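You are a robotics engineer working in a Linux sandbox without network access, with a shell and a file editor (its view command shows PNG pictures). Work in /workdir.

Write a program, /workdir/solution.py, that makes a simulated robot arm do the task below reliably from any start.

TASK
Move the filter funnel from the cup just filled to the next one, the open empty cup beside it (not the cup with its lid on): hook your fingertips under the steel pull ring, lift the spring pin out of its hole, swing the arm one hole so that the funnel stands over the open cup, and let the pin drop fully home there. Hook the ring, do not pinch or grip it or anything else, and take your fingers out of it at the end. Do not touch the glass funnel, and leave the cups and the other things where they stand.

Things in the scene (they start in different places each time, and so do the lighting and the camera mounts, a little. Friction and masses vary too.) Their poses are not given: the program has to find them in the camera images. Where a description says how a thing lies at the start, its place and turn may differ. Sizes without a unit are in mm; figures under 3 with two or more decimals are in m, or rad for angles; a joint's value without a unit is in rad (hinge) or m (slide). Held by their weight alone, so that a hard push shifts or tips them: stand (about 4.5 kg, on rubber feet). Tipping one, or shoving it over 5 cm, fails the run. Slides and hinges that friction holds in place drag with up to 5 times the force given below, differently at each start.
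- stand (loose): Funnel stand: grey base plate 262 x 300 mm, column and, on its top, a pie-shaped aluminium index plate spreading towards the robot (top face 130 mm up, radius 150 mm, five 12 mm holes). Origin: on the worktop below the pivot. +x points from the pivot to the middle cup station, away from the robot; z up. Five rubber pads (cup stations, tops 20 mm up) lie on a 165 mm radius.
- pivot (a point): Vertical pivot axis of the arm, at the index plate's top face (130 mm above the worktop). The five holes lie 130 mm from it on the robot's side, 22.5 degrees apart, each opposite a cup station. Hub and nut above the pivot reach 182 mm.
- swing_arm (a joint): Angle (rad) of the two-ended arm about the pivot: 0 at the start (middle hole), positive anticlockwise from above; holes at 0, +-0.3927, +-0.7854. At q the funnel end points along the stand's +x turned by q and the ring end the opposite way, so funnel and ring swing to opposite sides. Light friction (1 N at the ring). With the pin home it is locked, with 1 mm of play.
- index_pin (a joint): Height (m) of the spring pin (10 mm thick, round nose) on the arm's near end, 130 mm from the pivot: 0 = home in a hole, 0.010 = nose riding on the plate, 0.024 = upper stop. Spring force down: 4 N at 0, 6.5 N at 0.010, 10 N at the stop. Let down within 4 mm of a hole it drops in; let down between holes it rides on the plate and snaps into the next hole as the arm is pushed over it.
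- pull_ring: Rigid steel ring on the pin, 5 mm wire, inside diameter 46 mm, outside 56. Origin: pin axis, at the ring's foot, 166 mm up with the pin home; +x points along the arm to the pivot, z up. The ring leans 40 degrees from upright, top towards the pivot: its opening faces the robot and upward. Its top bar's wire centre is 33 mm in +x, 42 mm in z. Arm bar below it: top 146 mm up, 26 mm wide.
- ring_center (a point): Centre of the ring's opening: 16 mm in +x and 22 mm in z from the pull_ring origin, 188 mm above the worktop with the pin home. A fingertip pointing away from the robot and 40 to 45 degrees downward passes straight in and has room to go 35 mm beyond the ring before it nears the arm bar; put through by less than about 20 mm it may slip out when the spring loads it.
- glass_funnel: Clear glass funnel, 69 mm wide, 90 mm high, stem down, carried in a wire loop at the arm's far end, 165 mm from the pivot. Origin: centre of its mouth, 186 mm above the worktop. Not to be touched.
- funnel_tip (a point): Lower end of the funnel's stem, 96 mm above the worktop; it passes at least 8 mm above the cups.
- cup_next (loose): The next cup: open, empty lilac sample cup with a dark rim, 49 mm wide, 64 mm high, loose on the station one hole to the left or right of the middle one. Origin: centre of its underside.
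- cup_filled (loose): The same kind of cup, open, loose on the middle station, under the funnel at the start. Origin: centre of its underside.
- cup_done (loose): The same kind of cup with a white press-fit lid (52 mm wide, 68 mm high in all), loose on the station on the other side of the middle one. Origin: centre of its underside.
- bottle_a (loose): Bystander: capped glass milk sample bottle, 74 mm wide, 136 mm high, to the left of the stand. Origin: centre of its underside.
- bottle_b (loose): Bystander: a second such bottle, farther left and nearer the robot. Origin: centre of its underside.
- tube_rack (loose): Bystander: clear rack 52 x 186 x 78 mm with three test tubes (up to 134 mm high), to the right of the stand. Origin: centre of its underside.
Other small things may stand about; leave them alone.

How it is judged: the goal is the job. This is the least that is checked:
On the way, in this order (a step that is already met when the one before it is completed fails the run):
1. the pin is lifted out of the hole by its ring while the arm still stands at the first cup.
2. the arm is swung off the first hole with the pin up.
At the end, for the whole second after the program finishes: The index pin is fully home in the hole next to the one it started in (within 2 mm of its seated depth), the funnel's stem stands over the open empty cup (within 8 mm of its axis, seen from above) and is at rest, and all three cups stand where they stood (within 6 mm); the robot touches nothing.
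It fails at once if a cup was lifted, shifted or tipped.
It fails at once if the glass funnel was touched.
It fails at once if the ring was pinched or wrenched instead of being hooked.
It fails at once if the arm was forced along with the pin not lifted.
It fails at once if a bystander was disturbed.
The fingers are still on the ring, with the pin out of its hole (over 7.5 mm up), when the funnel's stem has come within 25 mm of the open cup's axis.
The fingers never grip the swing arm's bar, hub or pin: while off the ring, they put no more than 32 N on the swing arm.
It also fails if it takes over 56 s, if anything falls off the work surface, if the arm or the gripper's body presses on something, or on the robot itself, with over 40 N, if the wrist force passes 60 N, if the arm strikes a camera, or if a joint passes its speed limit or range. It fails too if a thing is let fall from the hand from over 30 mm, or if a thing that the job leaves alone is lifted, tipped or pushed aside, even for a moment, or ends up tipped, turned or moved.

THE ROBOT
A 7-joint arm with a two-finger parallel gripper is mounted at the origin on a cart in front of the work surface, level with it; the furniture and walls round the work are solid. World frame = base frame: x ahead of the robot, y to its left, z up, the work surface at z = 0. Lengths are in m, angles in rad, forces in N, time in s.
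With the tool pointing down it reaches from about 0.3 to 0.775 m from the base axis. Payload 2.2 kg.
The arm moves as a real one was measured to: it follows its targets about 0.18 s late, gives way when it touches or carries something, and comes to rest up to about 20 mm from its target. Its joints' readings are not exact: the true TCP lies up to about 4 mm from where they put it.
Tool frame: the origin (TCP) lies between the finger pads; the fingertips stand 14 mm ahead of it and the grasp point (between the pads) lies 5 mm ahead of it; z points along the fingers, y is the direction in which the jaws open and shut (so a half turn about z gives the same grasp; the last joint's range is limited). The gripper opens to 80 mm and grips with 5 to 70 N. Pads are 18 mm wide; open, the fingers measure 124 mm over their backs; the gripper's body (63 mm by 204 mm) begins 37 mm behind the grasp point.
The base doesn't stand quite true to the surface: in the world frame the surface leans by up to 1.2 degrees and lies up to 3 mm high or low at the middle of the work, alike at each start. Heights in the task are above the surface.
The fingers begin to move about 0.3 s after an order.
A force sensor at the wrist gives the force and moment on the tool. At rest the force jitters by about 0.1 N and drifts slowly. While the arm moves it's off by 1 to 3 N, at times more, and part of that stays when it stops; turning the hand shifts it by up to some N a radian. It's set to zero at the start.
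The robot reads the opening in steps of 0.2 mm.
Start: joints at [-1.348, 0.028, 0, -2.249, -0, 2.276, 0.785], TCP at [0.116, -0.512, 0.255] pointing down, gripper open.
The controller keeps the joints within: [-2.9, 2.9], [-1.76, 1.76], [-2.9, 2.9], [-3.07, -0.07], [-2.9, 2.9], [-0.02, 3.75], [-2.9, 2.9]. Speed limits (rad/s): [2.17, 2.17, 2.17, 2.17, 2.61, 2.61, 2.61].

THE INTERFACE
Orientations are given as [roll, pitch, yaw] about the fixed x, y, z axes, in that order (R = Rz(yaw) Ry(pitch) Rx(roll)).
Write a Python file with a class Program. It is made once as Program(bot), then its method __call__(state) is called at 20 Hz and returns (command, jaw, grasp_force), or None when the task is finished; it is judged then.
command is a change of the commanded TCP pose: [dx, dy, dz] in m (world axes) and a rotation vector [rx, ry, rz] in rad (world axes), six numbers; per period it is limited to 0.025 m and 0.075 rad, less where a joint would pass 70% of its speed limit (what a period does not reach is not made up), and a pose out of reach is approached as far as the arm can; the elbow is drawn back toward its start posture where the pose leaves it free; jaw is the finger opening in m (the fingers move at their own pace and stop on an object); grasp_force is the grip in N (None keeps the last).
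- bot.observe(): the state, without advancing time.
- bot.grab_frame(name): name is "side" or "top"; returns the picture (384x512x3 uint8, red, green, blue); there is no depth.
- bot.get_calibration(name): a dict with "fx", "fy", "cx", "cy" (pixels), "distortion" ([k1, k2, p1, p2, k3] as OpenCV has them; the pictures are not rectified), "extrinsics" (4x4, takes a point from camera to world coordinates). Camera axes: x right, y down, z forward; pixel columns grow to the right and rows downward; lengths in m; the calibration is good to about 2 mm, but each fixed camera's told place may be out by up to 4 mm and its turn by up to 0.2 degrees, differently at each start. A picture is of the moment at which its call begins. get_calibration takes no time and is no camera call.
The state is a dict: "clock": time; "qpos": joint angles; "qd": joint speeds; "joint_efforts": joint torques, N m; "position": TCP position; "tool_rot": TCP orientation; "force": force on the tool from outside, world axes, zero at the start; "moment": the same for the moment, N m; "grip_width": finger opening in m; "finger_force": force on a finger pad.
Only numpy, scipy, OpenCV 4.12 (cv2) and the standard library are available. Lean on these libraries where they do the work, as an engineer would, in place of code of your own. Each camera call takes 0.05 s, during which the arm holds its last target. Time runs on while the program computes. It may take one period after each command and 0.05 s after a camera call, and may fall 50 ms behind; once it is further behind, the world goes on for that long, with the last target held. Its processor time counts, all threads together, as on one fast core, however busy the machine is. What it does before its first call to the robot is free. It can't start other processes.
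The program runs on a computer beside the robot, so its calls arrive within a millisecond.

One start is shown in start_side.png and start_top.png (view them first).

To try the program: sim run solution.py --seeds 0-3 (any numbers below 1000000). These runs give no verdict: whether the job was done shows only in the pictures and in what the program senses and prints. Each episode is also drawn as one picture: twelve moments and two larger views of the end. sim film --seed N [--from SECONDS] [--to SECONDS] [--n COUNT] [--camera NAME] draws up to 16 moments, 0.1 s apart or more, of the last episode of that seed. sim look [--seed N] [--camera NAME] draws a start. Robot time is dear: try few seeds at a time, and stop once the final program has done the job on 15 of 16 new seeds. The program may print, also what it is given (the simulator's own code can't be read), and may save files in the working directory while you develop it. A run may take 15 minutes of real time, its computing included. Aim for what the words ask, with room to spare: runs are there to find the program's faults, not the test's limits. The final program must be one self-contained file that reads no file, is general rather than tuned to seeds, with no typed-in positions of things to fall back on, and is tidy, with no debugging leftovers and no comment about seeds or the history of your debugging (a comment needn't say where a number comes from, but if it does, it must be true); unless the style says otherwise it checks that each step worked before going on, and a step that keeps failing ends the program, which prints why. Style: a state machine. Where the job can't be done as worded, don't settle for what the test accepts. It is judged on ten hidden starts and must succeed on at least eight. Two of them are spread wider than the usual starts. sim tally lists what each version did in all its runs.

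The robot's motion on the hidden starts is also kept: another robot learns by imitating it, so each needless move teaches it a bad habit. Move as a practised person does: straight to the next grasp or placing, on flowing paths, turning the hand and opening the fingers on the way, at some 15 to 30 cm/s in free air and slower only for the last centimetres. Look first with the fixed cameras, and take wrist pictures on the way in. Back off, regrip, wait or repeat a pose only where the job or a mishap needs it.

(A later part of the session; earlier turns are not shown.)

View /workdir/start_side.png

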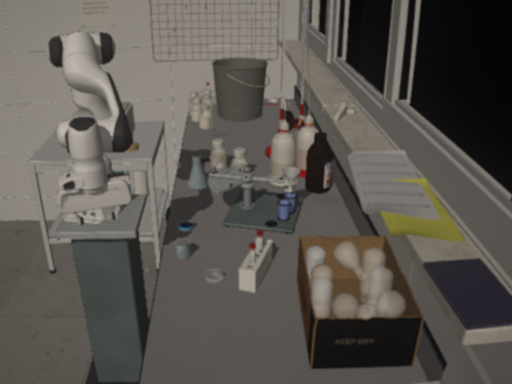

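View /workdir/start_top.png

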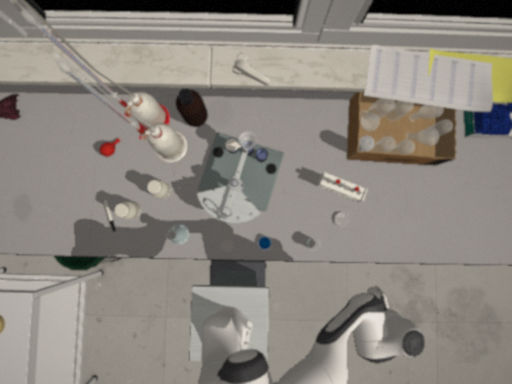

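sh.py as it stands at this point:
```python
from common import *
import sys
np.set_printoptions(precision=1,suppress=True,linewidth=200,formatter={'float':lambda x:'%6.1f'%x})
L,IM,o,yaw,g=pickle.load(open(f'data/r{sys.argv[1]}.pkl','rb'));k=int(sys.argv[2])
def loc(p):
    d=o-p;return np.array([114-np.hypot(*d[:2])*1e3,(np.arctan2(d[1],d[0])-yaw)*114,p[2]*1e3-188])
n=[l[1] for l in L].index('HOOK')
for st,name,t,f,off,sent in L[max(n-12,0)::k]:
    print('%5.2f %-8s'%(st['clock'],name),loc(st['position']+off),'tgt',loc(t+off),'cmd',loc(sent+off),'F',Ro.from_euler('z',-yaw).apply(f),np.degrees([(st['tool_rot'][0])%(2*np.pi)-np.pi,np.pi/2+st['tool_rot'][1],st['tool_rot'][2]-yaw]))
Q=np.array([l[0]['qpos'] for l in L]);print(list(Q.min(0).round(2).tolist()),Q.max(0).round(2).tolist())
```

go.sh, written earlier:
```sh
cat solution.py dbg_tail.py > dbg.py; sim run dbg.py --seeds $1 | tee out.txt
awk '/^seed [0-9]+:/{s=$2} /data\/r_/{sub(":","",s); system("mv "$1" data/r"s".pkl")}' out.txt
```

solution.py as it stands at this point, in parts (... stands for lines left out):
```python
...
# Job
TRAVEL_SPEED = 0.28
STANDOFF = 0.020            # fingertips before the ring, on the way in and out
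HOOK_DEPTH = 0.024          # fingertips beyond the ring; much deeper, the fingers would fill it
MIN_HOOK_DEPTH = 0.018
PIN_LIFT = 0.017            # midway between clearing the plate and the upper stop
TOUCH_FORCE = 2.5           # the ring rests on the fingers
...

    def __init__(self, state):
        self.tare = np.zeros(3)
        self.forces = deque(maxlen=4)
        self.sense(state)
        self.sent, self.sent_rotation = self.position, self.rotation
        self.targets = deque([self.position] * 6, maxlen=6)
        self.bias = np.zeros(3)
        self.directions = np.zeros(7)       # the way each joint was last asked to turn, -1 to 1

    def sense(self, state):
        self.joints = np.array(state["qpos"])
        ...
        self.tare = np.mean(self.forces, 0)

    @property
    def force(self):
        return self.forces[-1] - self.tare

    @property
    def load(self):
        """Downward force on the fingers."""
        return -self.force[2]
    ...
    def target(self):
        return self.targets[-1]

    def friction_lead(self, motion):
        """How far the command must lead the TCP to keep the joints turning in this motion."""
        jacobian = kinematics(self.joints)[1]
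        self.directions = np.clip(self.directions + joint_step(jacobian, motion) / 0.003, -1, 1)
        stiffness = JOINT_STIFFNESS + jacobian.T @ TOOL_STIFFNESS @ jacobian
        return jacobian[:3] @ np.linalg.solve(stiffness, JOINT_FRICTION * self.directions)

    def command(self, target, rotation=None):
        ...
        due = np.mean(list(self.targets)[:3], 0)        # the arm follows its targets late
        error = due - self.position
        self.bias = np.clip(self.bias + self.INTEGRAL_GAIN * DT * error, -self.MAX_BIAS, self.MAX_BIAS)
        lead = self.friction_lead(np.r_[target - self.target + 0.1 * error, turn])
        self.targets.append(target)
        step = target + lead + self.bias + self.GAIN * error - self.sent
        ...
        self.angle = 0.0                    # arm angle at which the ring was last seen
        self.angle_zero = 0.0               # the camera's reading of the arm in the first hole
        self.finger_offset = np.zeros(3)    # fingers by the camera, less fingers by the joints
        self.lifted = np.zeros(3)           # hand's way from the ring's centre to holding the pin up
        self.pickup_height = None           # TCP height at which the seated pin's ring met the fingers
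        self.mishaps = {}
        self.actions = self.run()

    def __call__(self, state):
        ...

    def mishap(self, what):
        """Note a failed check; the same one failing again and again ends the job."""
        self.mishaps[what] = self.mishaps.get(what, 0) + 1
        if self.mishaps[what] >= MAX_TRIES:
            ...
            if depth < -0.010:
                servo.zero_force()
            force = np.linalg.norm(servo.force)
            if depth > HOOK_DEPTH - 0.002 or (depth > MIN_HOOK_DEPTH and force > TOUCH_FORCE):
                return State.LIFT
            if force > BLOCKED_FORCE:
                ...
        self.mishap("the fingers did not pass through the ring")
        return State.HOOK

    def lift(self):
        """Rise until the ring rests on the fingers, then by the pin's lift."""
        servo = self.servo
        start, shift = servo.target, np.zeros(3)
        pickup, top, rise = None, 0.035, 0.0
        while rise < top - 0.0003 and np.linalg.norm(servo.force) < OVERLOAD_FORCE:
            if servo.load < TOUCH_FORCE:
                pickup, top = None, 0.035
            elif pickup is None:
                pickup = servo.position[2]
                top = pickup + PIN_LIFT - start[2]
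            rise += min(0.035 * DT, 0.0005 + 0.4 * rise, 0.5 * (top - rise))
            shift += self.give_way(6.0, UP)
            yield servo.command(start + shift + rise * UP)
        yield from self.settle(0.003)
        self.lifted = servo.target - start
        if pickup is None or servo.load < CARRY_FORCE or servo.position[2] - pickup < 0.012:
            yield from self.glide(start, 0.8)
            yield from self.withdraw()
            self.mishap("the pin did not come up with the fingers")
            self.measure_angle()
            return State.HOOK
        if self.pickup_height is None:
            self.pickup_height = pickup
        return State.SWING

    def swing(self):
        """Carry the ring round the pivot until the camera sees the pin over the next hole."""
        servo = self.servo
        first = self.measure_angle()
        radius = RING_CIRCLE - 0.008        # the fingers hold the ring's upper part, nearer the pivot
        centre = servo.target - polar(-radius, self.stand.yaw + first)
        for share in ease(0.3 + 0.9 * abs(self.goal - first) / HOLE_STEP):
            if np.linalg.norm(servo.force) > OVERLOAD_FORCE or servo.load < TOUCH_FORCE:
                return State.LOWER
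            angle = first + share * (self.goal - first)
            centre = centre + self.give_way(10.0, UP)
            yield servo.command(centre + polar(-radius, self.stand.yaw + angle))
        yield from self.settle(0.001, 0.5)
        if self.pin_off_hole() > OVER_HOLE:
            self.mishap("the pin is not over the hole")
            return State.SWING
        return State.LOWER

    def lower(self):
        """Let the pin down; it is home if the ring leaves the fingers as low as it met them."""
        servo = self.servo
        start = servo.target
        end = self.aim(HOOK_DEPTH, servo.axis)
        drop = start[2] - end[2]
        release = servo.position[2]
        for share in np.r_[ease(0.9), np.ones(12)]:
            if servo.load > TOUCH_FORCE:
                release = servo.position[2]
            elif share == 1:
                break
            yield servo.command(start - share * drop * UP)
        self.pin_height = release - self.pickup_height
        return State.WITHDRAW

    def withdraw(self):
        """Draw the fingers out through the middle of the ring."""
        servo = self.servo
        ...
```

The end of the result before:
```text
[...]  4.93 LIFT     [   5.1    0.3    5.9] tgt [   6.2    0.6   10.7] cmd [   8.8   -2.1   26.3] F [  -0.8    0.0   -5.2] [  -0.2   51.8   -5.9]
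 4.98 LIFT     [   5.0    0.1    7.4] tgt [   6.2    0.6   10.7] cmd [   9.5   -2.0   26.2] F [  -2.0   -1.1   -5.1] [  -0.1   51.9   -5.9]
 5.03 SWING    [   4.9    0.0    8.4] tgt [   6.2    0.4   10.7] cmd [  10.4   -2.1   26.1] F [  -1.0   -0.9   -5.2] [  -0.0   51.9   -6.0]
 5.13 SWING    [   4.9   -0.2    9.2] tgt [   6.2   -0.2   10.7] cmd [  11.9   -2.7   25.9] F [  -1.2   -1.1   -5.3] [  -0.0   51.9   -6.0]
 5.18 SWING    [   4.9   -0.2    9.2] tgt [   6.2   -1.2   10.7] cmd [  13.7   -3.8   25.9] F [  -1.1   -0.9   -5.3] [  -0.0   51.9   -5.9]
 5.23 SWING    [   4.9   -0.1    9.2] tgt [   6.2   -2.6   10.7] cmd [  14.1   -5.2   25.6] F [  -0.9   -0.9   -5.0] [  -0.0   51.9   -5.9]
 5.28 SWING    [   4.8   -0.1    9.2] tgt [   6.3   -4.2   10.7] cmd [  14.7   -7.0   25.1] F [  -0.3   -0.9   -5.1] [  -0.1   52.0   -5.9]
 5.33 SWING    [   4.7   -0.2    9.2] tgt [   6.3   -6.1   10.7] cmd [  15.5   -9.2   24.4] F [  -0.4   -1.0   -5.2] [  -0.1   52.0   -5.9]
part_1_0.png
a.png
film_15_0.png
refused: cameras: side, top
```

```bash
cd /workdir; cat > ed.py <<'E'
s=open('solution.py').read()
def rep(a,b):
    global s
    assert a in s,a
    s=s.replace(a,b)
def sec(a,b,new):
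    global s
    i=s.index(a);j=s.index(b,i) if b else len(s);s=s[:i]+new+s[j:]
def save():open('solution.py','w').write(s)
E
python3 - <<'E'
from ed import *
sec("HOOK_DEPTH = ","OVER_HOLE",'''HOOK_DEPTH = 0.021          # fingertips beyond the ring; deeper, the fingers' shoulders fill it
MIN_HOOK_DEPTH = 0.017
FINGER_PLAY = 0.008         # room between the centred fingertips and the ring above them
HEIGHT_DOUBT = 0.007        # how far the ring's height may be from the expected one
PIN_LIFT = 0.017            # midway between clearing the plate and the upper stop
TOUCH_FORCE = 2.5           # the ring rests on the fingers
CARRY_FORCE = 7.0           # the spring's force says the pin is clear of the plate
STOP_FORCE = 11.0           # the pin is at its upper stop
BLOCKED_FORCE = 8.5         # more than friction explains, less than shifts the stand
OVERLOAD_FORCE = 20.0
''')
rep("        self.bias = np.zeros(3)\n","        self.bias = np.zeros(3)\n        self.bracing = 0.0                  # share of the sensed force that the command leans against\n")
sec("    @property\n    def force","    @property\n    def load",'''    @property
    def force(self):
        return (self.forces[-1] + self.forces[-2]) / 2 - self.tare

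''')
rep("deque(maxlen=4)",'deque([np.array(state["force"])], maxlen=4)')
rep("def friction_lead","def lead");rep("self.friction_lead","self.lead")
rep("to keep the joints turning in this motion","to overcome joint friction and the load")
rep("        return jacobian[:3] @ np.linalg.solve(stiffness, JOINT_FRICTION * self.directions)","""        torque = JOINT_FRICTION * self.directions - self.bracing * np.clip(self.force, -8, 8) @ jacobian[:3]
        return jacobian[:3] @ np.linalg.solve(stiffness, torque)""")
sec("        self.lifted =","        self.mishaps","""        self.pickup_height = None           # TCP height at which the seated pin's ring met the fingers
        self.pin_height = 0.0               # where the pin came to rest when it was last let down
""")
rep("depth > HOOK_DEPTH - 0.002 or (depth > MIN_HOOK_DEPTH and force > TOUCH_FORCE)","depth > HOOK_DEPTH - 0.002 or (depth > MIN_HOOK_DEPTH and force > TOUCH_FORCE)")
sec("    def lift","    def withdraw",'''    def lift(self):
        """Rise until both the way gone since the ring's touch and the spring say the pin is clear."""
        servo = self.servo
        servo.bracing = 0.6
        axis = servo.axis
        expected = self.aim(HOOK_DEPTH, axis)[2] + FINGER_PLAY / np.hypot(*axis[:2])
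        lowest, highest = expected - HEIGHT_DOUBT, expected + HEIGHT_DOUBT
        pickup = lowest
        for _ in range(round(3.5 / DT)):
            if servo.load < TOUCH_FORCE:
                pickup = np.clip(servo.position[2], lowest, highest)
            lifted = servo.position[2] - pickup
            if (lifted > PIN_LIFT - 0.003 and servo.load > CARRY_FORCE) or (lifted > 0 and servo.load > STOP_FORCE):
                if self.pickup_height is None:
                    self.pickup_height = pickup
                return State.SWING
            if np.linalg.norm(servo.force) > 1.3 * STOP_FORCE:
                break
            to_go = pickup + PIN_LIFT - servo.target[2]
            creep = 0.010 * DT if lifted > PIN_LIFT - 0.003 and to_go > -0.010 else 0.0
            rise = np.clip(0.5 * to_go, creep, 0.04 * DT)
            sidestep = self.give_way(1.5 + max(servo.load, 0), UP)
            yield servo.command(servo.target + rise * UP + sidestep)
        return State.LOWER

    def swing(self):
        """Carry the ring round the pivot until the camera sees the pin over the next hole."""
        servo = self.servo
        start, first = servo.target, self.measure_angle()
        radius = RING_CIRCLE - 0.008        # the fingers hold the ring's upper part, nearer the pivot
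        centre = start - polar(-radius, self.stand.yaw + first)
        for share in ease(0.3 + 0.9 * abs(self.goal - first) / HOLE_STEP):
            heading = self.stand.yaw + first + share * (self.goal - first)
            if abs(servo.force @ polar(1.0, heading + np.pi / 2)) > BLOCKED_FORCE or servo.load < TOUCH_FORCE:
                yield from self.glide(servo.position, 0.15)
                self.measure_angle()
                return State.LOWER
            yield servo.command(centre + polar(-radius, heading))
        yield from self.settle(0.001, 0.5)
        if self.pin_off_hole() > OVER_HOLE:
            self.mishap("the pin is not over the hole")
            return State.SWING
        return State.LOWER

    def lower(self):
        """Let the pin down; it is home if the ring leaves the fingers as low as it met them."""
        servo = self.servo
        start = servo.target
        drop = start[2] - self.aim(HOOK_DEPTH, servo.axis)[2]
        release = servo.position[2]
        for share in np.r_[ease(0.9), np.ones(12)]:
            if servo.load > TOUCH_FORCE:
                release = servo.position[2]
            elif share == 1:
                break
            yield servo.command(start - share * drop * UP)
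        self.pin_height = release - (self.pickup_height or release)
        servo.bracing = 0.0
        return State.WITHDRAW

''')
save()
E
bash go.sh 0; python3 sh.py 0 2
```

```text
seed 0: ran (27.28 s, 0.13 s of it while the program computed)
  peaks (forces smoothed over 0.04 s; joint_speed as a share of its limit): {'wrist_N': 29.84, 'joint_speed': 0.72}
  printed:
    finger [-3.1 -1.8  0. ] 0.89
    SWING arm mm 0.8 off goal -50.3
    SWING arm mm 54.9 off goal 3.8
    SWING: the pin is not over the hole; trying again.
    SWING arm mm 54.9 off goal 3.8
    SWING arm mm 55.1 off goal 4.1
    SWING: the pin is not over the hole; trying again.
    SWING arm mm 54.9 off goal 3.8
    SWING arm mm 52.0 off goal 0.9
    VERIFY arm mm 49.5 off goal -1.5
    VERIFY: the pin is not home in the next hole; trying again.
    finger [-1.1  0.   0. ] 0.93
    VERIFY arm mm 49.5 off goal -1.5
    VERIFY: the pin is not home in the next hole; trying again.
    finger [-1.7  2.   0. ] 0.95
    VERIFY arm mm 49.5 off goal -1.5
    Stopped in VERIFY: the pin is not home in the next hole, 3 times.
    [('APPROACH', 0.0), ('HOOK', 2.9), ('LIFT', 4.0), ('SWING', 5.9), ('LOWER', 9.5), ('WITHDRAW', 10.4), ('VERIFY', 11.8), ('HOOK', 11.9), ('LIFT', 13.1), ('LOWER', 16.6), ('WITHDRAW', 17.5), ('VERIFY', 18.6), ('HOOK', 18.6), ('LIFT', 19.8), ('LOWER', 23.3), ('WITHDRAW', 24.2), ('VERIFY', 25.9)]
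    data/r_1b2c3e26.pkl pickup 0.18840518469005085 pin 0.033731584451791946
seed 0 drawn, picture: /workdir/pics/film_16_0.png
1 run
 2.28 APPROACH [ -37.8   26.4   67.1] tgt [ -23.5    4.1   46.8] cmd [ -24.2    7.8   44.5] F [  -2.9   -1.6   -2.7] [   2.3   53.9  -11.4]
 2.38 APPROACH [ -32.1   17.4   58.7] tgt [ -22.5    0.4   38.8] cmd [ -22.2    2.9   37.3] F [  -2.9   -2.2   -3.5] [   1.8   52.7   -9.5]
 2.48 APPROACH [ -28.5    9.7   49.9] tgt [ -21.8   -1.2   32.4] cmd [ -17.6    3.2   32.1] F [  -2.5   -2.7   -3.7] [   1.3   51.9   -7.8]
 2.58 APPROACH [ -27.0    3.9   41.3] tgt [ -21.5   -1.6   28.3] cmd [ -13.0    2.6   29.1] F [  -3.2   -2.6   -3.2] [   1.0   51.5   -6.7]
 2.68 APPROACH [ -26.6    2.3   33.8] tgt [ -21.3   -1.6   26.4] cmd [ -11.5    1.3   27.7] F [  -3.0   -2.7   -4.0] [   0.7   51.4   -6.1]
 2.78 APPROACH [ -24.6    2.7   29.1] tgt [ -21.3   -1.6   26.4] cmd [ -11.4   -0.5   27.7] F [  -2.8   -2.7   -4.4] [   0.5   51.5   -5.9]
 2.88 HOOK     [ -24.1    5.5   26.8] tgt [ -22.4   -0.2   26.3] cmd [ -13.6   -0.7   27.3] F [   0.1   -0.2    0.4] [   0.3   51.5   -5.9]
 3.03 HOOK     [ -21.6    4.5   26.1] tgt [ -20.3   -1.1   25.0] cmd [ -13.3   -2.2   26.1] F [   0.1    0.0    0.1] [   0.4   51.6   -5.9]
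 3.13 HOOK     [ -21.2    2.8   26.2] tgt [ -17.9   -1.2   22.4] cmd [ -11.4   -2.3   23.5] F [  -0.0    0.1   -0.1] [   0.4   51.5   -5.9]
 3.23 HOOK     [ -21.0    0.5   26.1] tgt [ -15.1   -1.2   18.9] cmd [  -7.9   -1.9   19.7] F [  -0.1   -0.2    0.0] [   0.4   51.5   -5.9]
 3.33 HOOK     [ -20.2   -1.6   25.1] tgt [ -11.8   -1.0   14.9] cmd [  -3.7   -0.7   14.8] F [  -0.1    0.1    0.2] [   0.5   51.4   -5.8]
 3.43 HOOK     [ -18.4   -2.5   22.8] tgt [  -8.4   -0.7   10.6] cmd [   0.9    0.6    9.5] F [  -0.2    0.0    0.0] [   0.6   51.3   -5.8]
 3.53 HOOK     [ -15.4   -1.7   19.0] tgt [  -4.9   -0.4    6.2] cmd [   5.2    1.3    4.5] F [  -0.0    0.3   -0.2] [   0.6   51.3   -6.0]
 3.63 HOOK     [ -11.5   -0.2   14.1] tgt [  -1.7   -0.2    2.2] cmd [   8.5    1.3    0.4] F [   0.1   -0.5   -0.5] [   0.7   51.4   -6.3]
 3.73 HOOK     [  -7.2    1.1    8.7] tgt [   1.0    0.1   -1.3] cmd [  11.0    0.8   -2.8] F [   0.3   -0.3   -0.1] [   0.8   51.5   -6.5]
 3.83 HOOK     [  -3.1    1.6    3.4] tgt [   3.0    0.3   -3.9] cmd [  12.5    0.1   -4.7] F [   0.7   -0.5    0.2] [   0.8   51.5   -6.6]
 3.93 HOOK     [   0.2    1.6   -1.1] tgt [   4.2    0.4   -5.3] cmd [  13.1   -0.4   -5.5] F [   0.3   -0.2   -0.4] [   0.7   51.6   -6.6]
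 4.03 LIFT     [   2.7    1.1   -4.3] tgt [   4.3    0.4   -3.5] cmd [   9.0   -1.6    2.9] F [   0.0   -0.1    0.1] [   0.7   51.7   -6.5]
 4.13 LIFT     [   4.2    0.6   -6.0] tgt [   4.3    0.4    0.5] cmd [   6.9   -2.3    7.1] F [   0.4   -0.6   -0.0] [   0.6   51.7   -6.3]
 4.23 LIFT     [   4.5    0.3   -5.2] tgt [   4.3    0.4    4.5] cmd [   6.2   -2.5   11.4] F [  -0.3   -0.9   -0.4] [   0.4   51.6   -6.1]
 4.33 LIFT     [   5.1    0.4   -3.3] tgt [   4.3    0.4    8.5] cmd [   5.0   -2.8   17.7] F [  -0.8   -1.3   -1.4] [   0.3   51.3   -6.0]
 4.43 LIFT     [   5.7    0.0   -0.4] tgt [   4.3    0.4   12.5] cmd [   3.1   -2.4   24.4] F [  -1.0   -1.2   -2.8] [   0.2   51.1   -6.0]
 4.53 LIFT     [   5.0   -0.0    1.6] tgt [   4.3    0.4   16.0] cmd [   3.4   -1.9   31.3] F [  -0.6   -0.9   -4.1] [   0.1   51.4   -6.0]
 4.63 LIFT     [   4.2    0.6    6.3] tgt [   4.3    0.4   17.0] cmd [   3.4   -1.9   32.5] F [  -0.4   -0.7   -3.5] [  -0.1   51.4   -6.0]
 4.73 LIFT     [   2.9   -0.2   11.6] tgt [   4.3    0.4   17.3] cmd [   5.7   -2.4   34.3] F [  -0.3   -1.3   -4.9] [  -0.1   51.7   -6.0]
 4.83 LIFT     [   2.2   -0.4   15.2] tgt [   4.3    0.4   17.9] cmd [   9.0   -2.2   35.5] F [  -0.5   -1.2   -5.6] [  -0.1   51.9   -5.9]
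 4.93 LIFT     [   1.2   -0.0   16.5] tgt [   4.3    0.4   18.9] cmd [  13.1   -1.8   36.2] F [  -0.4   -0.7   -5.2] [  -0.2   52.0   -5.8]
 5.03 LIFT     [   0.7    0.2   16.8] tgt [   4.3    0.4   19.9] cmd [  15.8   -2.1   37.7] F [  -1.1   -0.7   -5.4] [  -0.4   52.1   -5.7]
 5.13 LIFT     [   1.1    0.4   16.9] tgt [   4.3    0.4   20.9] cmd [  17.9   -2.2   40.3] F [  -2.7   -0.6   -5.7] [  -0.6   52.3   -5.6]
 5.23 LIFT     [   1.4    0.7   17.0] tgt [   4.3    0.4   21.9] cmd [  19.6   -2.5   42.5] F [  -3.9   -0.6   -5.5] [  -0.7   52.6   -5.6]
 5.33 LIFT     [   1.7    0.8   17.4] tgt [   4.3    0.4   22.9] cmd [  21.1   -2.7   45.1] F [  -5.0   -0.5   -5.7] [  -0.8   52.8   -5.6]
 5.43 LIFT     [   1.9    1.0   18.0] tgt [   4.3    0.4   23.9] cmd [  22.5   -3.1   47.4] F [  -6.0   -0.4   -5.7] [  -1.0   53.1   -5.5]
 5.53 LIFT     [   2.1    1.3   18.9] tgt [   4.3    0.4   24.9] cmd [  23.3   -3.9   49.6] F [  -6.4   -0.6   -5.9] [  -1.2   53.3   -5.5]
 5.63 LIFT     [   2.2    1.5   20.2] tgt [   4.3    0.4   25.9] cmd [  24.2   -4.5   51.8] F [  -7.0   -0.6   -6.2] [  -1.4   53.5   -5.5]
 5.73 LIFT     [   2.3    1.7   21.9] tgt [   4.3    0.4   26.9] cmd [  23.9   -5.5   52.8] F [  -6.1   -0.8   -6.2] [  -1.6   53.7   -5.5]
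 5.83 LIFT     [   2.4    1.9   24.0] tgt [   4.3    0.4   27.9] cmd [  24.4   -7.3   54.4] F [  -6.2   -1.5   -6.9] [  -1.7   53.8   -5.5]
 5.98 SWING    [   2.1    2.2   26.9] tgt [   4.3   -0.4   27.9] cmd [  25.3  -10.0   51.3] F [  -5.1   -2.0   -7.3] [  -1.9   53.9   -5.5]
 6.08 SWING    [   3.3    1.3   29.1] tgt [   4.4   -2.7   27.9] cmd [  29.1  -13.1   48.4] F [  -8.1   -1.7   -7.5] [  -1.9   53.8   -5.2]
 6.18 SWING    [   4.1   -0.3   28.6] tgt [   4.4   -6.2   27.9] cmd [  28.8  -15.0   48.9] F [ -13.1   -2.4   -7.4] [  -2.1   53.8   -4.5]
 6.28 SWING    [   3.7   -2.3   26.5] tgt [   4.5  -10.6   27.9] cmd [  29.2  -19.5   50.0] F [ -11.7   -2.0   -7.3] [  -2.0   54.0   -4.3]
 6.38 SWING    [   3.4   -3.0   25.7] tgt [   4.5  -15.6   27.9] cmd [  28.2  -28.9   50.1] F [  -9.3   -2.1   -6.6] [  -2.0   54.1   -4.3]
 6.48 SWING    [   3.0   -4.4   26.5] tgt [   4.6  -20.9   27.9] cmd [  25.8  -40.6   50.5] F [  -6.4   -3.3   -7.3] [  -1.6   54.1   -5.2]
 6.58 SWING    [   2.8   -9.6   27.9] tgt [   4.7  -26.2   27.9] cmd [  25.0  -49.2   50.2] F [  -6.5   -3.9   -7.6] [  -1.2   54.1   -5.6]
 6.68 SWING    [   2.7  -18.4   28.9] tgt [   4.8  -31.2   27.9] cmd [  25.5  -53.3   49.4] F [  -7.5   -2.9   -7.1] [  -0.7   54.1   -5.9]
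 6.78 SWING    [   2.2  -27.7   28.7] tgt [   4.9  -35.6   27.9] cmd [  26.7  -54.7   49.6] F [  -9.0   -1.8   -7.2] [  -0.2   54.2   -5.9]
 6.88 SWING    [   1.9  -34.1   27.6] tgt [   4.9  -39.1   27.9] cmd [  28.7  -54.2   49.5] F [ -10.1   -0.2   -6.4] [   0.1   54.3   -5.9]
 6.98 SWING    [   1.7  -37.9   26.2] tgt [   5.0  -41.5   27.9] cmd [  30.5  -54.8   50.4] F [ -10.7    0.3   -6.3] [   0.2   54.4   -5.8]
 7.08 SWING    [   1.6  -40.3   25.4] tgt [   5.0  -42.3   27.9] cmd [  32.5  -54.5   51.4] F [ -10.8    0.3   -6.5] [   0.3   54.5   -5.7]
 7.18 SWING    [   1.5  -41.7   25.6] tgt [   5.0  -42.3   27.9] cmd [  33.9  -54.0   51.4] F [ -11.7    0.7   -6.1] [   0.3   54.6   -5.7]
 7.28 SWING    [   2.0  -41.6   26.0] tgt [   5.0  -42.3   27.9] cmd [  35.9  -52.8   52.3] F [ -13.7    1.9   -6.5] [   0.3   54.6   -5.7]
 7.38 SWING    [   2.1  -41.5   26.0] tgt [   5.0  -42.3   27.9] cmd [  36.5  -53.2   52.8] F [ -14.2    1.9   -6.3] [   0.4   54.7   -5.7]
 7.48 SWING    [   2.2  -41.4   26.1] tgt [   5.0  -42.3   27.9] cmd [  37.7  -52.8   53.6] F [ -14.7    2.4   -6.7] [   0.4   54.8   -5.6]
 7.58 SWING    [   2.3  -41.3   26.1] tgt [   5.0  -42.3   27.9] cmd [  38.5  -52.8   54.0] F [ -15.2    2.6   -6.6] [   0.4   54.9   -5.6]
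 7.78 SWING    [   2.6  -41.2   26.1] tgt [   5.0  -41.7   27.9] cmd [  39.3  -51.9   54.6] F [ -16.0    3.0   -6.7] [   0.4   55.0   -5.6]
 7.88 SWING    [   2.5  -41.3   26.2] tgt [   4.9  -40.3   27.9] cmd [  39.6  -50.2   55.5] F [ -16.2    2.9   -6.5] [   0.3   55.0   -5.6]
 7.98 SWING    [   2.6  -41.2   26.3] tgt [   4.8  -39.2   27.9] cmd [  40.2  -48.9   56.7] F [ -16.0    3.1   -6.9] [   0.3   55.1   -5.5]
 8.08 SWING    [   2.6  -41.0   26.5] tgt [   4.8  -39.1   27.9] cmd [  41.1  -48.4   56.3] F [ -15.9    3.5   -7.0] [   0.3   55.1   -5.5]
 8.18 SWING    [   2.8  -40.9   27.1] tgt [   4.8  -39.1   27.9] cmd [  41.9  -47.5   55.6] F [ -16.8    4.2   -7.0] [   0.4   55.1   -5.5]
 8.28 SWING    [   2.8  -40.9   27.1] tgt [   4.8  -39.1   27.9] cmd [  42.4  -46.4   55.2] F [ -17.3    4.3   -6.6] [   0.5   55.2   -5.5]
 8.38 SWING    [   2.8  -40.8   26.9] tgt [   4.8  -39.1   27.9] cmd [  42.9  -45.8   55.2] F [ -16.9    4.1   -6.4] [   0.6   55.2   -5.6]
 8.48 SWING    [   2.7  -40.8   26.7] tgt [   4.8  -39.1   27.9] cmd [  43.4  -45.2   55.5] F [ -16.8    4.2   -6.3] [   0.7   55.2   -5.7]
 8.58 SWING    [   2.8  -40.8   26.6] tgt [   4.8  -38.9   27.9] cmd [  43.9  -44.3   56.0] F [ -17.0    4.7   -6.4] [   0.8   55.3   -5.8]
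 8.78 SWING    [   2.8  -40.8   26.6] tgt [   4.7  -37.8   27.9] cmd [  43.7  -41.5   57.4] F [ -17.3    4.9   -6.4] [   0.9   55.3   -5.9]
 8.88 SWING    [   2.8  -40.7   26.7] tgt [   4.6  -36.5   27.9] cmd [  43.1  -38.1   59.6] F [ -17.5    4.9   -6.9] [   0.9   55.3   -5.8]
 8.98 SWING    [   2.8  -40.5   26.8] tgt [   4.6  -35.8   27.9] cmd [  43.9  -36.3   60.5] F [ -17.4    5.3   -6.7] [   0.7   55.4   -5.5]
 9.08 SWING    [   2.8  -40.2   27.5] tgt [   4.6  -35.8   27.9] cmd [  44.4  -34.4   60.3] F [ -17.1    5.7   -6.8] [   0.7   55.4   -5.3]
 9.18 SWING    [   3.0  -40.0   28.1] tgt [   4.6  -35.8   27.9] cmd [  44.5  -32.1   60.5] F [ -18.1    6.8   -7.1] [   0.8   55.4   -5.2]
 9.28 SWING    [   3.9  -39.7   28.9] tgt [   4.6  -35.8   27.9] cmd [  43.3  -29.0   60.5] F [ -16.4    6.7   -7.3] [   0.8   55.3   -5.2]
 9.38 SWING    [   5.0  -39.1   29.6] tgt [   4.6  -35.8   27.9] cmd [  40.3  -26.4   60.1] F [ -15.5    7.0   -7.5] [   0.9   55.2   -5.2]
 9.48 SWING    [   5.6  -37.7   29.8] tgt [   4.6  -35.8   27.9] cmd [  37.5  -27.1   59.4] F [ -16.1    6.7   -7.6] [   0.9   55.2   -5.4]
 9.63 LOWER    [   6.3  -36.0   29.6] tgt [   4.6  -35.8   26.7] cmd [  36.8  -28.2   57.9] F [ -15.7    6.3   -7.6] [   0.6   55.2   -5.0]
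 9.73 LOWER    [   6.4  -35.5   29.3] tgt [   4.6  -35.8   23.6] cmd [  36.2  -28.6   54.1] F [ -16.4    6.3   -7.1] [   0.3   55.2   -4.6]
 9.83 LOWER    [   7.1  -34.0   28.2] tgt [   4.6  -35.8   19.1] cmd [  35.2  -30.3   49.1] F [ -17.8    6.6   -6.7] [   0.0   55.2   -4.5]
 9.93 LOWER    [   9.2  -32.5   26.6] tgt [   4.6  -35.8   13.8] cmd [  32.9  -32.4   43.1] F [ -17.6    5.8   -6.3] [  -0.4   54.9   -4.3]
10.03 LOWER    [  11.3  -33.0   24.4] tgt [   4.6  -35.8    8.3] cmd [  28.9  -32.7   31.1] F [ -19.8    5.0   -2.0] [  -0.6   54.5   -4.3]
10.13 LOWER    [  12.2  -33.8   23.4] tgt [   4.6  -35.8    3.0] cmd [  26.6  -32.0   15.5] F [ -21.0    5.0    1.9] [  -0.8   53.9   -4.3]
10.23 LOWER    [  11.8  -34.4   22.4] tgt [   4.6  -35.8   -1.5] cmd [  25.2  -32.6    1.0] F [ -20.0    4.1    4.5] [  -1.0   53.1   -4.1]
10.33 LOWER    [  11.2  -34.9   20.3] tgt [   4.6  -35.8   -4.6] cmd [  22.9  -32.5   -9.6] F [ -17.1    4.8    6.6] [  -1.1   52.3   -3.8]
10.43 WITHDRAW [  11.1  -36.9   15.4] tgt [   3.7  -39.5   -5.6] cmd [  13.8  -42.9   -9.5] F [  -9.2    6.1    1.4] [  -0.8   51.9   -3.5]
10.53 WITHDRAW [  12.0  -38.2    7.3] tgt [   1.3  -43.6   -3.8] cmd [   7.6  -44.6   -6.3] F [  -5.5    5.1    5.9] [  -0.7   51.7   -3.5]
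10.63 WITHDRAW [  11.4  -41.5    5.9] tgt [  -1.6  -44.9   -0.1] cmd [  -2.0  -41.7   -1.8] F [  -1.3    1.4    3.5] [  -0.9   51.1   -3.5]
10.73 WITHDRAW [   9.9  -42.6    4.4] tgt [  -5.3  -44.7    4.6] cmd [  -7.9  -43.6    1.2] F [   0.9   -0.3    0.1] [  -0.9   51.2   -3.7]
10.83 WITHDRAW [   7.5  -42.1    2.6] tgt [  -9.2  -44.0    9.9] cmd [ -13.4  -44.4    7.2] F [   0.3   -1.0   -0.0] [  -0.8   51.5   -3.9]
10.93 WITHDRAW [   3.8  -42.6    2.5] tgt [ -13.2  -43.0   15.2] cmd [ -18.4  -43.6   14.4] F [   0.7   -0.9   -0.6] [  -1.0   51.6   -3.9]
11.03 WITHDRAW [  -1.2  -43.7    5.9] tgt [ -16.8  -42.2   20.0] cmd [ -23.1  -42.2   20.2] F [   1.0   -0.8   -0.8] [  -0.7   51.4   -4.8]
11.13 WITHDRAW [  -6.8  -44.5   12.6] tgt [ -19.6  -41.6   23.7] cmd [ -26.4  -40.8   23.3] F [   0.5   -0.7   -0.7] [  -0.6   51.0   -5.6]
11.23 WITHDRAW [ -12.2  -44.3   20.0] tgt [ -21.2  -41.2   25.8] cmd [ -28.1  -39.7   23.6] F [  -0.1    0.1   -0.5] [  -0.6   50.6   -5.8]
11.33 WITHDRAW [ -16.2  -43.4   26.1] tgt [ -21.4  -41.1   26.0] cmd [ -27.6  -40.1   21.1] F [  -0.1   -0.4   -0.1] [  -0.5   50.4   -5.8]
11.43 WITHDRAW [ -18.5  -41.7   29.5] tgt [ -21.4  -41.1   26.0] cmd [ -27.0  -40.1   18.5] F [   0.5   -0.2   -0.0] [  -0.5   50.3   -5.7]
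11.53 WITHDRAW [ -19.7  -39.7   29.3] tgt [ -21.4  -41.1   26.0] cmd [ -26.4  -41.3   16.6] F [   0.3   -0.3   -0.2] [  -0.7   50.4   -5.6]
11.63 WITHDRAW [ -19.9  -38.1   28.0] tgt [ -21.4  -41.1   26.0] cmd [ -26.0  -43.4   15.0] F [   0.3   -0.4    0.1] [  -1.3   50.5   -4.8]
11.73 WITHDRAW [ -19.9  -37.5   27.4] tgt [ -21.4  -41.1   26.0] cmd [ -25.7  -45.3   14.8] F [   0.7   -0.7   -0.0] [  -1.5   50.6   -4.6]
11.83 VERIFY   [ -20.5  -38.5   27.2] tgt [ -21.4  -41.1   26.0] cmd [ -24.9  -46.3   14.9] F [   0.8   -0.7   -0.2] [  -1.5   50.6   -4.4]
12.03 HOOK     [ -22.3  -43.9   26.5] tgt [ -20.4  -40.5   25.4] cmd [ -23.9  -40.7   16.6] F [  -0.1   -0.0   -0.2] [  -1.6   50.7   -3.8]
12.13 HOOK     [ -22.1  -43.7   26.5] tgt [ -18.8  -39.7   23.5] cmd [ -20.1  -40.0   11.5] F [  -0.1    0.4   -0.0] [  -1.5   50.7   -3.9]
12.23 HOOK     [ -18.9  -41.5   26.9] tgt [ -16.3  -39.8   20.5] cmd [ -19.0  -40.7    8.1] F [  -0.0   -0.1    0.3] [  -1.5   50.4   -3.9]
12.33 HOOK     [ -15.9  -39.1   25.8] tgt [ -13.3  -40.3   16.7] cmd [ -16.1  -42.6    4.1] F [  -0.0   -0.1    0.2] [  -1.3   50.4   -4.1]
12.43 HOOK     [ -14.5  -37.8   22.6] tgt [ -10.0  -41.0   12.6] cmd [  -9.4  -46.5    0.4] F [  -0.2   -0.1   -0.1] [  -1.1   50.6   -4.2]
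< truncated lines 123-151 >
...5.33 LIFT     [   5.6  -45.2   40.4] tgt [   4.3  -44.6   41.7] cmd [  -0.9  -49.5   37.5] F [   0.0   -0.2   -0.3] [  -1.7   51.1   -5.4]
15.43 LIFT     [   5.4  -45.3   40.3] tgt [   4.3  -44.6   41.7] cmd [  -1.6  -48.7   38.8] F [   0.1   -0.3   -0.5] [  -1.7   51.1   -5.4]
15.53 LIFT     [   4.8  -45.1   40.2] tgt [   4.3  -44.6   41.7] cmd [  -0.9  -48.8   39.3] F [   0.2   -0.3   -0.4] [  -1.7   51.2   -5.4]
15.63 LIFT     [   3.7  -44.3   40.5] tgt [   4.3  -44.6   41.7] cmd [   1.3  -50.3   39.6] F [   0.6   -0.2   -0.6] [  -1.7   51.2   -5.4]
15.73 LIFT     [   2.7  -43.0   41.1] tgt [   4.3  -44.6   41.7] cmd [   2.6  -51.0   38.6] F [   0.8    0.3   -0.6] [  -1.8   51.3   -5.4]
15.83 LIFT     [   3.1  -43.1   42.1] tgt [   4.3  -44.6   41.7] cmd [   3.7  -52.2   36.9] F [   0.3    0.2   -0.5] [  -1.8   51.3   -5.3]
15.93 LIFT     [   3.8  -44.2   42.9] tgt [   4.3  -44.6   41.7] cmd [   4.1  -52.3   35.2] F [   0.3    0.3   -0.5] [  -1.7   51.2   -5.3]
16.03 LIFT     [   4.3  -45.4   43.4] tgt [   4.3  -44.6   41.7] cmd [   3.1  -51.3   33.8] F [   0.1    0.1   -0.4] [  -1.8   51.1   -4.9]
16.13 LIFT     [   6.1  -48.3   45.3] tgt [   4.3  -44.6   41.7] cmd [  -2.3  -45.8   32.8] F [   0.3    0.1   -0.7] [  -1.8   50.8   -4.4]
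16.23 LIFT     [   8.0  -50.2   46.1] tgt [   4.3  -44.6   41.7] cmd [  -5.6  -42.4   32.6] F [   0.6    0.1    0.1] [  -1.7   50.5   -4.2]
16.33 LIFT     [   7.8  -48.1   42.8] tgt [   4.3  -44.6   41.7] cmd [  -7.0  -42.7   34.0] F [   0.7    0.0    0.1] [  -1.7   50.6   -4.1]
16.43 LIFT     [   5.2  -43.7   37.9] tgt [   4.3  -44.6   41.7] cmd [  -5.4  -46.1   39.0] F [   0.3   -0.9   -0.6] [  -1.8   51.1   -4.3]
16.53 LIFT     [   2.4  -41.0   35.9] tgt [   4.3  -44.6   41.7] cmd [   0.3  -50.3   41.2] F [   0.9    0.2   -0.6] [  -1.7   51.5   -4.8]
16.63 LOWER    [  -1.4  -38.3   36.5] tgt [   4.3  -44.6   41.3] cmd [   6.1  -55.3   39.3] F [  -0.4   -0.1   -1.2] [  -1.6   51.9   -5.4]
16.73 LOWER    [  -0.3  -39.2   41.0] tgt [   4.3  -44.6   38.2] cmd [   4.0  -53.4   30.3] F [  -0.8    0.1   -0.6] [  -1.7   51.7   -5.4]
16.83 LOWER    [   4.1  -44.1   46.2] tgt [   4.3  -44.6   32.8] cmd [   1.0  -50.9   21.5] F [  -0.0   -0.1   -0.3] [  -1.4   51.1   -5.0]
16.93 LOWER    [   9.4  -49.7   49.2] tgt [   4.3  -44.6   25.9] cmd [  -3.8  -46.9    9.5] F [   1.0   -0.2    0.3] [  -1.4   50.3   -4.3]
17.03 LOWER    [  12.7  -52.6   45.3] tgt [   4.3  -44.6   18.1] cmd [  -7.7  -43.6   -1.9] F [   1.0    0.1    1.1] [  -1.0   50.0   -4.1]
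17.13 LOWER    [  12.0  -50.1   35.1] tgt [   4.3  -44.6   10.4] cmd [  -9.5  -43.5   -9.5] F [   1.0    0.1    1.2] [  -0.9   50.4   -4.1]
17.23 LOWER    [  11.1  -47.6   30.8] tgt [   4.3  -44.6    3.4] cmd [  -9.4  -42.0  -26.6] F [  -2.4    1.8   12.3] [  -1.2   49.4   -4.0]
17.33 LOWER    [   9.7  -48.0   30.5] tgt [   4.3  -44.6   -2.0] cmd [ -13.7  -42.7  -40.3] F [   0.6   -0.3   12.0] [  -1.1   48.1   -4.0]
17.43 LOWER    [  10.1  -48.0   28.8] tgt [   4.3  -44.6   -5.1] cmd [ -12.9  -41.6  -50.6] F [  -2.0    0.8   19.0] [  -0.9   46.8   -3.9]
17.53 WITHDRAW [   9.8  -49.4   27.9] tgt [   4.7  -45.0   -2.8] cmd [ -13.6  -41.7  -49.0] F [  -2.4    1.0   23.8] [  -0.7   45.2   -3.8]
17.63 WITHDRAW [  10.1  -49.7   27.0] tgt [   3.5  -44.7    1.2] cmd [ -16.7  -40.4  -47.5] F [  -5.7    1.3   27.7] [  -0.7   44.1   -3.8]
17.73 WITHDRAW [   9.5  -49.8   27.2] tgt [   1.2  -44.0    6.4] cmd [ -21.9  -38.2  -38.8] F [  -4.6    0.1   27.3] [  -0.7   43.6   -3.9]
17.83 WITHDRAW [   9.2  -49.6   27.3] tgt [  -1.8  -43.1   12.3] cmd [ -27.7  -36.5  -29.1] F [  -2.3    0.4   26.4] [  -0.7   43.5   -3.9]
17.93 WITHDRAW [   8.6  -49.2   28.0] tgt [  -5.1  -42.2   18.4] cmd [ -34.1  -35.4  -20.8] F [   0.1    1.1   23.1] [  -0.7   43.5   -3.9]
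18.03 WITHDRAW [   2.9  -46.0   22.9] tgt [  -8.3  -41.5   24.2] cmd [ -36.8  -35.2   -9.3] F [   1.3    0.4    9.6] [  -0.3   44.8   -4.6]
18.13 WITHDRAW [ -11.7  -38.7    5.1] tgt [ -12.0  -40.6   28.1] cmd [ -32.3  -37.3    7.5] F [   0.0    0.1   -2.1] [  -0.3   48.4   -5.6]
18.23 WITHDRAW [ -19.9  -34.9    1.4] tgt [ -14.5  -39.9   30.9] cmd [ -24.4  -40.5   19.9] F [   0.1   -0.5   -1.6] [  -1.3   49.7   -5.7]
18.33 WITHDRAW [ -24.1  -31.8    6.9] tgt [ -15.5  -39.7   31.9] cmd [ -19.5  -45.0   25.6] F [   0.3   -0.2   -1.5] [  -2.5   50.6   -5.5]
18.43 WITHDRAW [ -22.9  -31.8   19.0] tgt [ -15.5  -39.7   31.9] cmd [ -19.2  -47.1   23.9] F [  -0.3   -0.2   -0.0] [  -2.8   51.0   -5.5]
18.53 WITHDRAW [ -18.2  -35.9   31.1] tgt [ -15.5  -39.7   31.9] cmd [ -20.0  -46.6   16.9] F [   0.0   -0.6    0.3] [  -2.2   50.9   -5.4]
18.63 HOOK     [ -15.7  -42.2   37.3] tgt [ -18.6  -40.0   29.4] cmd [ -29.1  -40.6    8.1] F [   0.2    0.5   -0.0] [  -1.5   50.4   -5.1]
18.83 HOOK     [ -15.4  -47.0   33.1] tgt [ -19.0  -39.5   25.8] cmd [ -30.1  -36.9    5.1] F [  -0.1    0.1   -0.2] [  -1.2   50.4   -4.3]
18.93 HOOK     [ -17.0  -45.4   27.8] tgt [ -17.5  -39.7   22.5] cmd [ -28.2  -36.2    4.6] F [   0.4    0.2   -0.1] [  -1.0   50.7   -4.1]
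19.03 HOOK     [ -18.9  -40.2   22.4] tgt [ -14.9  -40.1   18.8] cmd [ -23.8  -38.6    3.2] F [  -0.4   -0.5   -0.2] [  -1.0   51.1   -4.2]
19.13 HOOK     [ -19.8  -36.5   19.5] tgt [ -11.8  -40.7   14.7] cmd [ -14.7  -44.1    0.6] F [  -0.2   -0.2   -0.1] [  -1.2   51.3   -4.3]
19.23 HOOK     [ -19.2  -36.2   19.1] tgt [  -8.3  -41.5   10.4] cmd [ -10.1  -46.2   -4.7] F [   0.0    0.2    0.5] [  -1.2   51.4   -4.2]
19.33 HOOK     [ -16.9  -38.6   18.5] tgt [  -4.9  -42.2    6.1] cmd [  -5.6  -46.9  -10.9] F [  -0.2   -0.2   -0.3] [  -1.1   51.3   -4.1]
19.43 HOOK     [ -13.1  -42.5   15.8] tgt [  -1.7  -43.0    2.2] cmd [  -2.2  -46.4  -16.4] F [   0.3    0.4    0.1] [  -0.9   51.3   -3.9]
19.53 HOOK     [  -8.5  -44.5   10.6] tgt [   1.0  -43.7   -1.2] cmd [  -0.3  -46.8  -20.2] F [   0.6    0.6    0.4] [  -0.8   51.3   -3.9]
19.63 HOOK     [  -4.1  -43.9    3.9] tgt [   3.0  -44.2   -3.8] cmd [   1.4  -47.7  -21.7] F [   0.8    0.9    0.1] [  -1.0   51.4   -3.9]
19.73 HOOK     [  -0.9  -42.6   -2.3] tgt [   4.2  -44.5   -5.2] cmd [   2.4  -49.1  -21.4] F [   0.4    0.2   -0.2] [  -1.2   51.6   -4.0]
19.83 LIFT     [   1.4  -43.2   -5.5] tgt [   4.3  -44.6   -3.4] cmd [   0.1  -46.3  -13.2] F [   0.1    0.7    0.8] [  -1.4   51.5   -4.0]
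19.93 LIFT     [   3.3  -44.1   -6.0] tgt [   4.3  -44.6    0.6] cmd [   0.3  -46.2   -8.3] F [   0.5    0.5   -0.4] [  -1.4   51.5   -4.1]
20.03 LIFT     [   5.3  -43.1   -4.4] tgt [   4.3  -44.6    4.6] cmd [  -0.9  -47.1   -5.3] F [   0.6    0.3   -0.2] [  -1.4   51.2   -4.4]
20.13 LIFT     [   6.3  -42.7   -2.2] tgt [   4.3  -44.6    8.6] cmd [  -1.7  -47.4   -0.3] F [   0.7    0.6   -0.7] [  -1.2   51.0   -5.0]
20.23 LIFT     [   6.1  -43.1    0.9] tgt [   4.3  -44.6   12.6] cmd [  -2.3  -48.2    4.4] F [   0.7    0.1   -0.5] [  -1.3   50.7   -5.3]
20.33 LIFT     [   5.4  -43.5    5.0] tgt [   4.3  -44.6   16.6] cmd [  -2.7  -48.3    8.5] F [   0.9    0.0   -0.3] [  -1.6   50.5   -5.4]
20.43 LIFT     [   4.6  -44.0    9.8] tgt [   4.3  -44.6   20.6] cmd [  -2.5  -48.0   12.3] F [   1.0    0.2   -0.3] [  -1.7   50.5   -5.4]
20.53 LIFT     [   4.1  -44.7   14.8] tgt [   4.3  -44.6   24.6] cmd [  -2.2  -47.6   15.6] F [   0.9    0.3   -0.1] [  -1.8   50.5   -5.4]
20.63 LIFT     [   3.9  -44.6   19.3] tgt [   4.3  -44.6   28.6] cmd [  -1.9  -47.1   19.8] F [   1.1    0.8   -0.7] [  -1.8   50.6   -5.4]
20.73 LIFT     [   3.2  -44.3   21.9] tgt [   4.3  -44.6   30.7] cmd [  -0.6  -46.9   23.8] F [   0.9    1.3   -1.8] [  -1.8   50.8   -5.4]
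20.83 LIFT     [   2.2  -43.3   24.1] tgt [   4.3  -44.6   31.2] cmd [   0.8  -48.1   25.2] F [  -0.2    1.2   -1.0] [  -2.0   51.2   -5.3]
20.93 LIFT     [   3.1  -42.8   28.5] tgt [   4.3  -44.6   31.8] cmd [  -0.3  -49.9   25.0] F [   0.2    0.2   -0.6] [  -2.2   51.1   -5.2]
21.03 LIFT     [   5.3  -43.5   32.8] tgt [   4.3  -44.6   32.8] cmd [  -2.1  -49.6   23.4] F [   0.6    0.1    0.0] [  -2.1   50.9   -5.2]
21.13 LIFT     [   6.7  -45.1   34.9] tgt [   4.3  -44.6   33.8] cmd [  -3.8  -48.1   22.3] F [   1.1    0.3    0.3] [  -2.0   50.7   -5.2]
21.23 LIFT     [   6.6  -45.7   35.0] tgt [   4.3  -44.6   34.8] cmd [  -4.0  -47.8   23.7] F [   0.6    0.3   -0.2] [  -2.0   50.7   -5.1]
21.33 LIFT     [   6.8  -46.2   35.3] tgt [   4.3  -44.6   35.8] cmd [  -4.5  -46.6   24.1] F [   0.6    0.8    0.1] [  -2.1   50.7   -4.9]
21.43 LIFT     [   6.8  -46.2   35.3] tgt [   4.3  -44.6   36.8] cmd [  -4.7  -46.9   25.6] F [   0.4    0.5   -0.1] [  -2.1   50.7   -4.9]
21.53 LIFT     [   6.8  -46.2   35.3] tgt [   4.3  -44.6   37.8] cmd [  -5.3  -46.4   27.1] F [   0.4    0.6   -0.1] [  -2.1   50.7   -4.9]
21.63 LIFT     [   6.2  -45.2   34.8] tgt [   4.3  -44.6   38.8] cmd [  -5.7  -46.5   29.1] F [   0.7    0.6   -0.3] [  -2.0   50.8   -5.2]
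21.73 LIFT     [   4.3  -43.3   34.4] tgt [   4.3  -44.6   39.8] cmd [  -5.0  -47.4   31.4] F [   0.9    0.8   -0.3] [  -2.1   51.0   -5.3]
21.83 LIFT     [   1.8  -41.5   35.2] tgt [   4.3  -44.6   40.8] cmd [  -3.3  -48.8   33.2] F [   0.9    0.9   -0.2] [  -2.2   51.2   -5.4]
21.93 LIFT     [   0.5  -41.2   37.5] tgt [   4.3  -44.6   41.8] cmd [  -1.7  -50.9   32.6] F [   0.6    0.3    0.3] [  -2.4   51.3   -5.3]
22.03 LIFT     [   1.0  -42.7   40.4] tgt [   4.3  -44.6   41.8] cmd [   0.7  -51.7   30.1] F [   0.1    0.3    0.0] [  -2.3   51.2   -5.3]
22.13 LIFT     [   3.1  -45.6   43.1] tgt [   4.3  -44.6   41.8] cmd [  -0.0  -50.6   26.8] F [   1.1    0.2    0.1] [  -1.9   51.0   -5.2]
22.23 LIFT     [   4.9  -48.2   44.6] tgt [   4.3  -44.6   41.8] cmd [  -4.6  -45.2   26.2] F [   0.3    0.3   -0.2] [  -2.0   50.8   -4.6]
22.33 LIFT     [   8.5  -50.3   46.3] tgt [   4.3  -44.6   41.8] cmd [  -9.6  -40.7   26.1] F [   1.2    1.0    0.3] [  -2.0   50.3   -4.2]
22.43 LIFT     [   9.4  -47.7   43.6] tgt [   4.4  -44.6   41.8] cmd [ -12.5  -41.2   28.0] F [   1.2    1.1    0.3] [  -2.0   50.4   -4.1]
22.53 LIFT     [   6.6  -42.3   38.1] tgt [   4.4  -44.6   41.8] cmd [ -11.8  -45.4   33.0] F [   0.9   -0.1   -0.0] [  -2.2   51.0   -4.3]
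22.63 LIFT     [   2.5  -40.2   35.3] tgt [   4.4  -44.6   41.8] cmd [  -5.2  -50.6   35.9] F [   1.0   -0.3   -0.2] [  -1.9   51.5   -4.8]
22.73 LIFT     [  -2.6  -39.1   35.5] tgt [   4.4  -44.6   41.8] cmd [   1.4  -53.8   34.6] F [   0.1   -0.0   -0.5] [  -1.7   51.9   -5.4]
22.83 LIFT     [  -2.1  -40.8   40.1] tgt [   4.4  -44.6   41.8] cmd [   4.8  -54.3   30.9] F [   0.1    0.8   -0.8] [  -1.8   51.7   -5.3]
22.93 LIFT     [   2.3  -44.9   45.9] tgt [   4.4  -44.6   41.8] cmd [   2.8  -51.9   25.1] F [   0.3    0.8    0.3] [  -1.5   51.1   -5.3]
23.03 LIFT     [   7.0  -48.3   49.2] tgt [   4.4  -44.6   41.8] cmd [  -3.6  -46.5   22.1] F [  -0.2    0.4    0.2] [  -1.7   50.5   -4.4]
23.13 LIFT     [  12.5  -50.3   48.9] tgt [   4.4  -44.7   41.8] cmd [ -12.5  -42.9   22.6] F [   1.5    0.6    1.2] [  -1.6   49.9   -4.1]
23.23 LIFT     [  10.7  -46.7   41.8] tgt [   4.4  -44.7   41.8] cmd [ -14.2  -43.4   29.4] F [   1.1    0.5    0.1] [  -1.3   50.5   -4.4]
23.33 LOWER    [   4.0  -41.1   34.1] tgt [   4.4  -44.7   41.4] cmd [  -8.4  -49.4   36.1] F [   0.7   -0.1   -0.6] [  -1.6   51.3   -4.7]
23.43 LOWER    [  -2.5  -38.1   32.0] tgt [   4.4  -44.7   38.3] cmd [   1.4  -56.1   30.1] F [   0.8    0.4   -0.2] [  -1.6   51.9   -5.5]
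23.53 LOWER    [  -4.9  -38.4   35.9] tgt [   4.4  -44.7   32.9] cmd [   1.8  -53.8   25.2] F [  -1.1    0.5   -0.9] [  -1.8   52.0   -5.4]
23.63 LOWER    [   0.7  -43.9   42.6] tgt [   4.4  -44.7   25.9] cmd [  -1.3  -49.8   11.9] F [   1.1    1.0    0.2] [  -1.7   51.1   -4.8]
23.73 LOWER    [   6.9  -48.7   45.9] tgt [   4.4  -44.7   18.2] cmd [  -4.2  -48.1   -2.2] F [  -0.2    0.2    0.9] [  -1.7   50.2   -4.1]
23.83 LOWER    [  11.3  -50.7   41.6] tgt [   4.4  -44.7   10.4] cmd [  -9.3  -44.5  -15.0] F [   1.9    1.0    1.1] [  -1.3   50.0   -4.0]
23.93 LOWER    [  12.7  -48.3   32.6] tgt [   4.4  -44.7    3.5] cmd [ -11.5  -43.1  -30.0] F [  -0.3    2.3    7.1] [  -1.4   49.8   -3.9]
24.03 LOWER    [  11.1  -49.4   32.4] tgt [   4.4  -44.7   -2.0] cmd [ -12.4  -42.5  -43.9] F [  -1.5    1.8   15.2] [  -1.3   48.1   -3.9]
24.13 LOWER    [  11.0  -48.9   31.0] tgt [   4.4  -44.7   -5.0] cmd [ -15.7  -41.4  -56.3] F [   0.4    1.8   18.2] [  -1.2   46.7   -3.7]
24.23 WITHDRAW [  11.0  -49.5   29.6] tgt [   4.7  -45.1   -2.8] cmd [ -15.5  -43.7  -50.7] F [  -2.7    2.5   26.9] [  -1.0   45.1   -3.7]
24.33 WITHDRAW [  10.8  -50.0   29.2] tgt [   3.5  -45.0    1.2] cmd [ -18.4  -42.3  -48.6] F [  -2.7    2.1   29.2] [  -0.9   43.7   -3.8]
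24.43 WITHDRAW [  10.5  -50.8   29.3] tgt [   1.1  -44.4    6.3] cmd [ -23.6  -40.0  -40.9] F [  -2.3    1.8   28.0] [  -0.9   43.5   -3.8]
24.53 WITHDRAW [  10.4  -50.8   29.4] tgt [  -2.0  -43.6   12.2] cmd [ -30.3  -38.1  -30.2] F [  -1.6    1.3   27.6] [  -0.9   43.5   -3.8]
24.63 WITHDRAW [   9.2  -50.0   30.3] tgt [  -5.4  -42.8   18.4] cmd [ -36.5  -37.1  -22.1] F [   1.9    1.2   22.8] [  -0.8   43.4   -4.0]
24.73 WITHDRAW [   3.2  -46.0   26.4] tgt [  -8.5  -42.1   24.3] cmd [ -39.4  -37.1  -11.0] F [   1.8    0.6   12.5] [  -0.4   44.5   -5.1]
24.83 WITHDRAW [ -11.5  -39.3   10.1] tgt [ -12.0  -41.2   28.3] cmd [ -35.1  -39.3    4.5] F [   0.6    0.4   -1.2] [  -0.6   47.9   -5.7]
24.93 WITHDRAW [ -21.9  -34.3    3.4] tgt [ -14.6  -40.6   31.0] cmd [ -23.7  -44.5   17.8] F [   0.2    0.9   -1.9] [  -1.8   49.8   -5.7]
25.03 WITHDRAW [ -26.4  -31.6    8.6] tgt [ -15.5  -40.3   32.0] cmd [ -20.3  -48.0   23.3] F [   0.2    0.0   -1.8] [  -3.0   50.6   -5.5]
25.13 WITHDRAW [ -24.6  -32.2   20.4] tgt [ -15.5  -40.3   32.0] cmd [ -19.2  -50.1   20.2] F [   0.2    0.2   -0.9] [  -3.3   51.0   -5.4]
25.23 WITHDRAW [ -19.4  -36.5   32.1] tgt [ -15.5  -40.3   32.0] cmd [ -19.4  -49.7   12.2] F [   0.9   -0.7    0.4] [  -2.6   50.8   -5.3]
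25.33 WITHDRAW [ -14.9  -41.9   37.9] tgt [ -15.5  -40.3   32.0] cmd [ -23.6  -45.7    6.7] F [   1.7    0.2    1.3] [  -2.0   50.3   -4.9]
25.43 WITHDRAW [ -12.9  -46.1   37.6] tgt [ -15.5  -40.3   32.0] cmd [ -27.2  -40.0    6.0] F [   0.8    0.6    0.6] [  -1.8   49.9   -4.2]
25.53 WITHDRAW [ -14.1  -45.8   31.4] tgt [ -15.5  -40.3   32.0] cmd [ -28.7  -38.1   11.7] F [   1.6    0.8    0.3] [  -1.4   50.3   -4.1]
25.63 WITHDRAW [ -17.5  -39.8   24.4] tgt [ -15.5  -40.3   32.0] cmd [ -26.1  -40.6   20.0] F [   1.3    0.3   -0.8] [  -1.5   51.0   -4.3]
25.73 WITHDRAW [ -19.7  -35.1   21.7] tgt [ -15.5  -40.3   32.0] cmd [ -21.6  -47.1   23.9] F [   0.0    0.2   -0.1] [  -1.7   51.4   -4.9]
25.83 WITHDRAW [ -20.8  -30.9   24.5] tgt [ -15.5  -40.3   32.0] cmd [ -19.9  -52.0   23.2] F [   0.2   -0.1   -0.6] [  -2.2   51.5   -5.4]
25.93 VERIFY   [ -19.1  -32.7   31.4] tgt [ -15.5  -40.3   32.0] cmd [ -19.1  -53.8   20.1] F [   0.2   -0.5    0.1] [  -2.6   51.2   -5.4]
[-1.35, -0.33, -0.25, -2.85, -0.0, 2.28, -0.83] [0.27, 0.17, 0.46, -2.25, 1.93, 3.67, 0.8]
```

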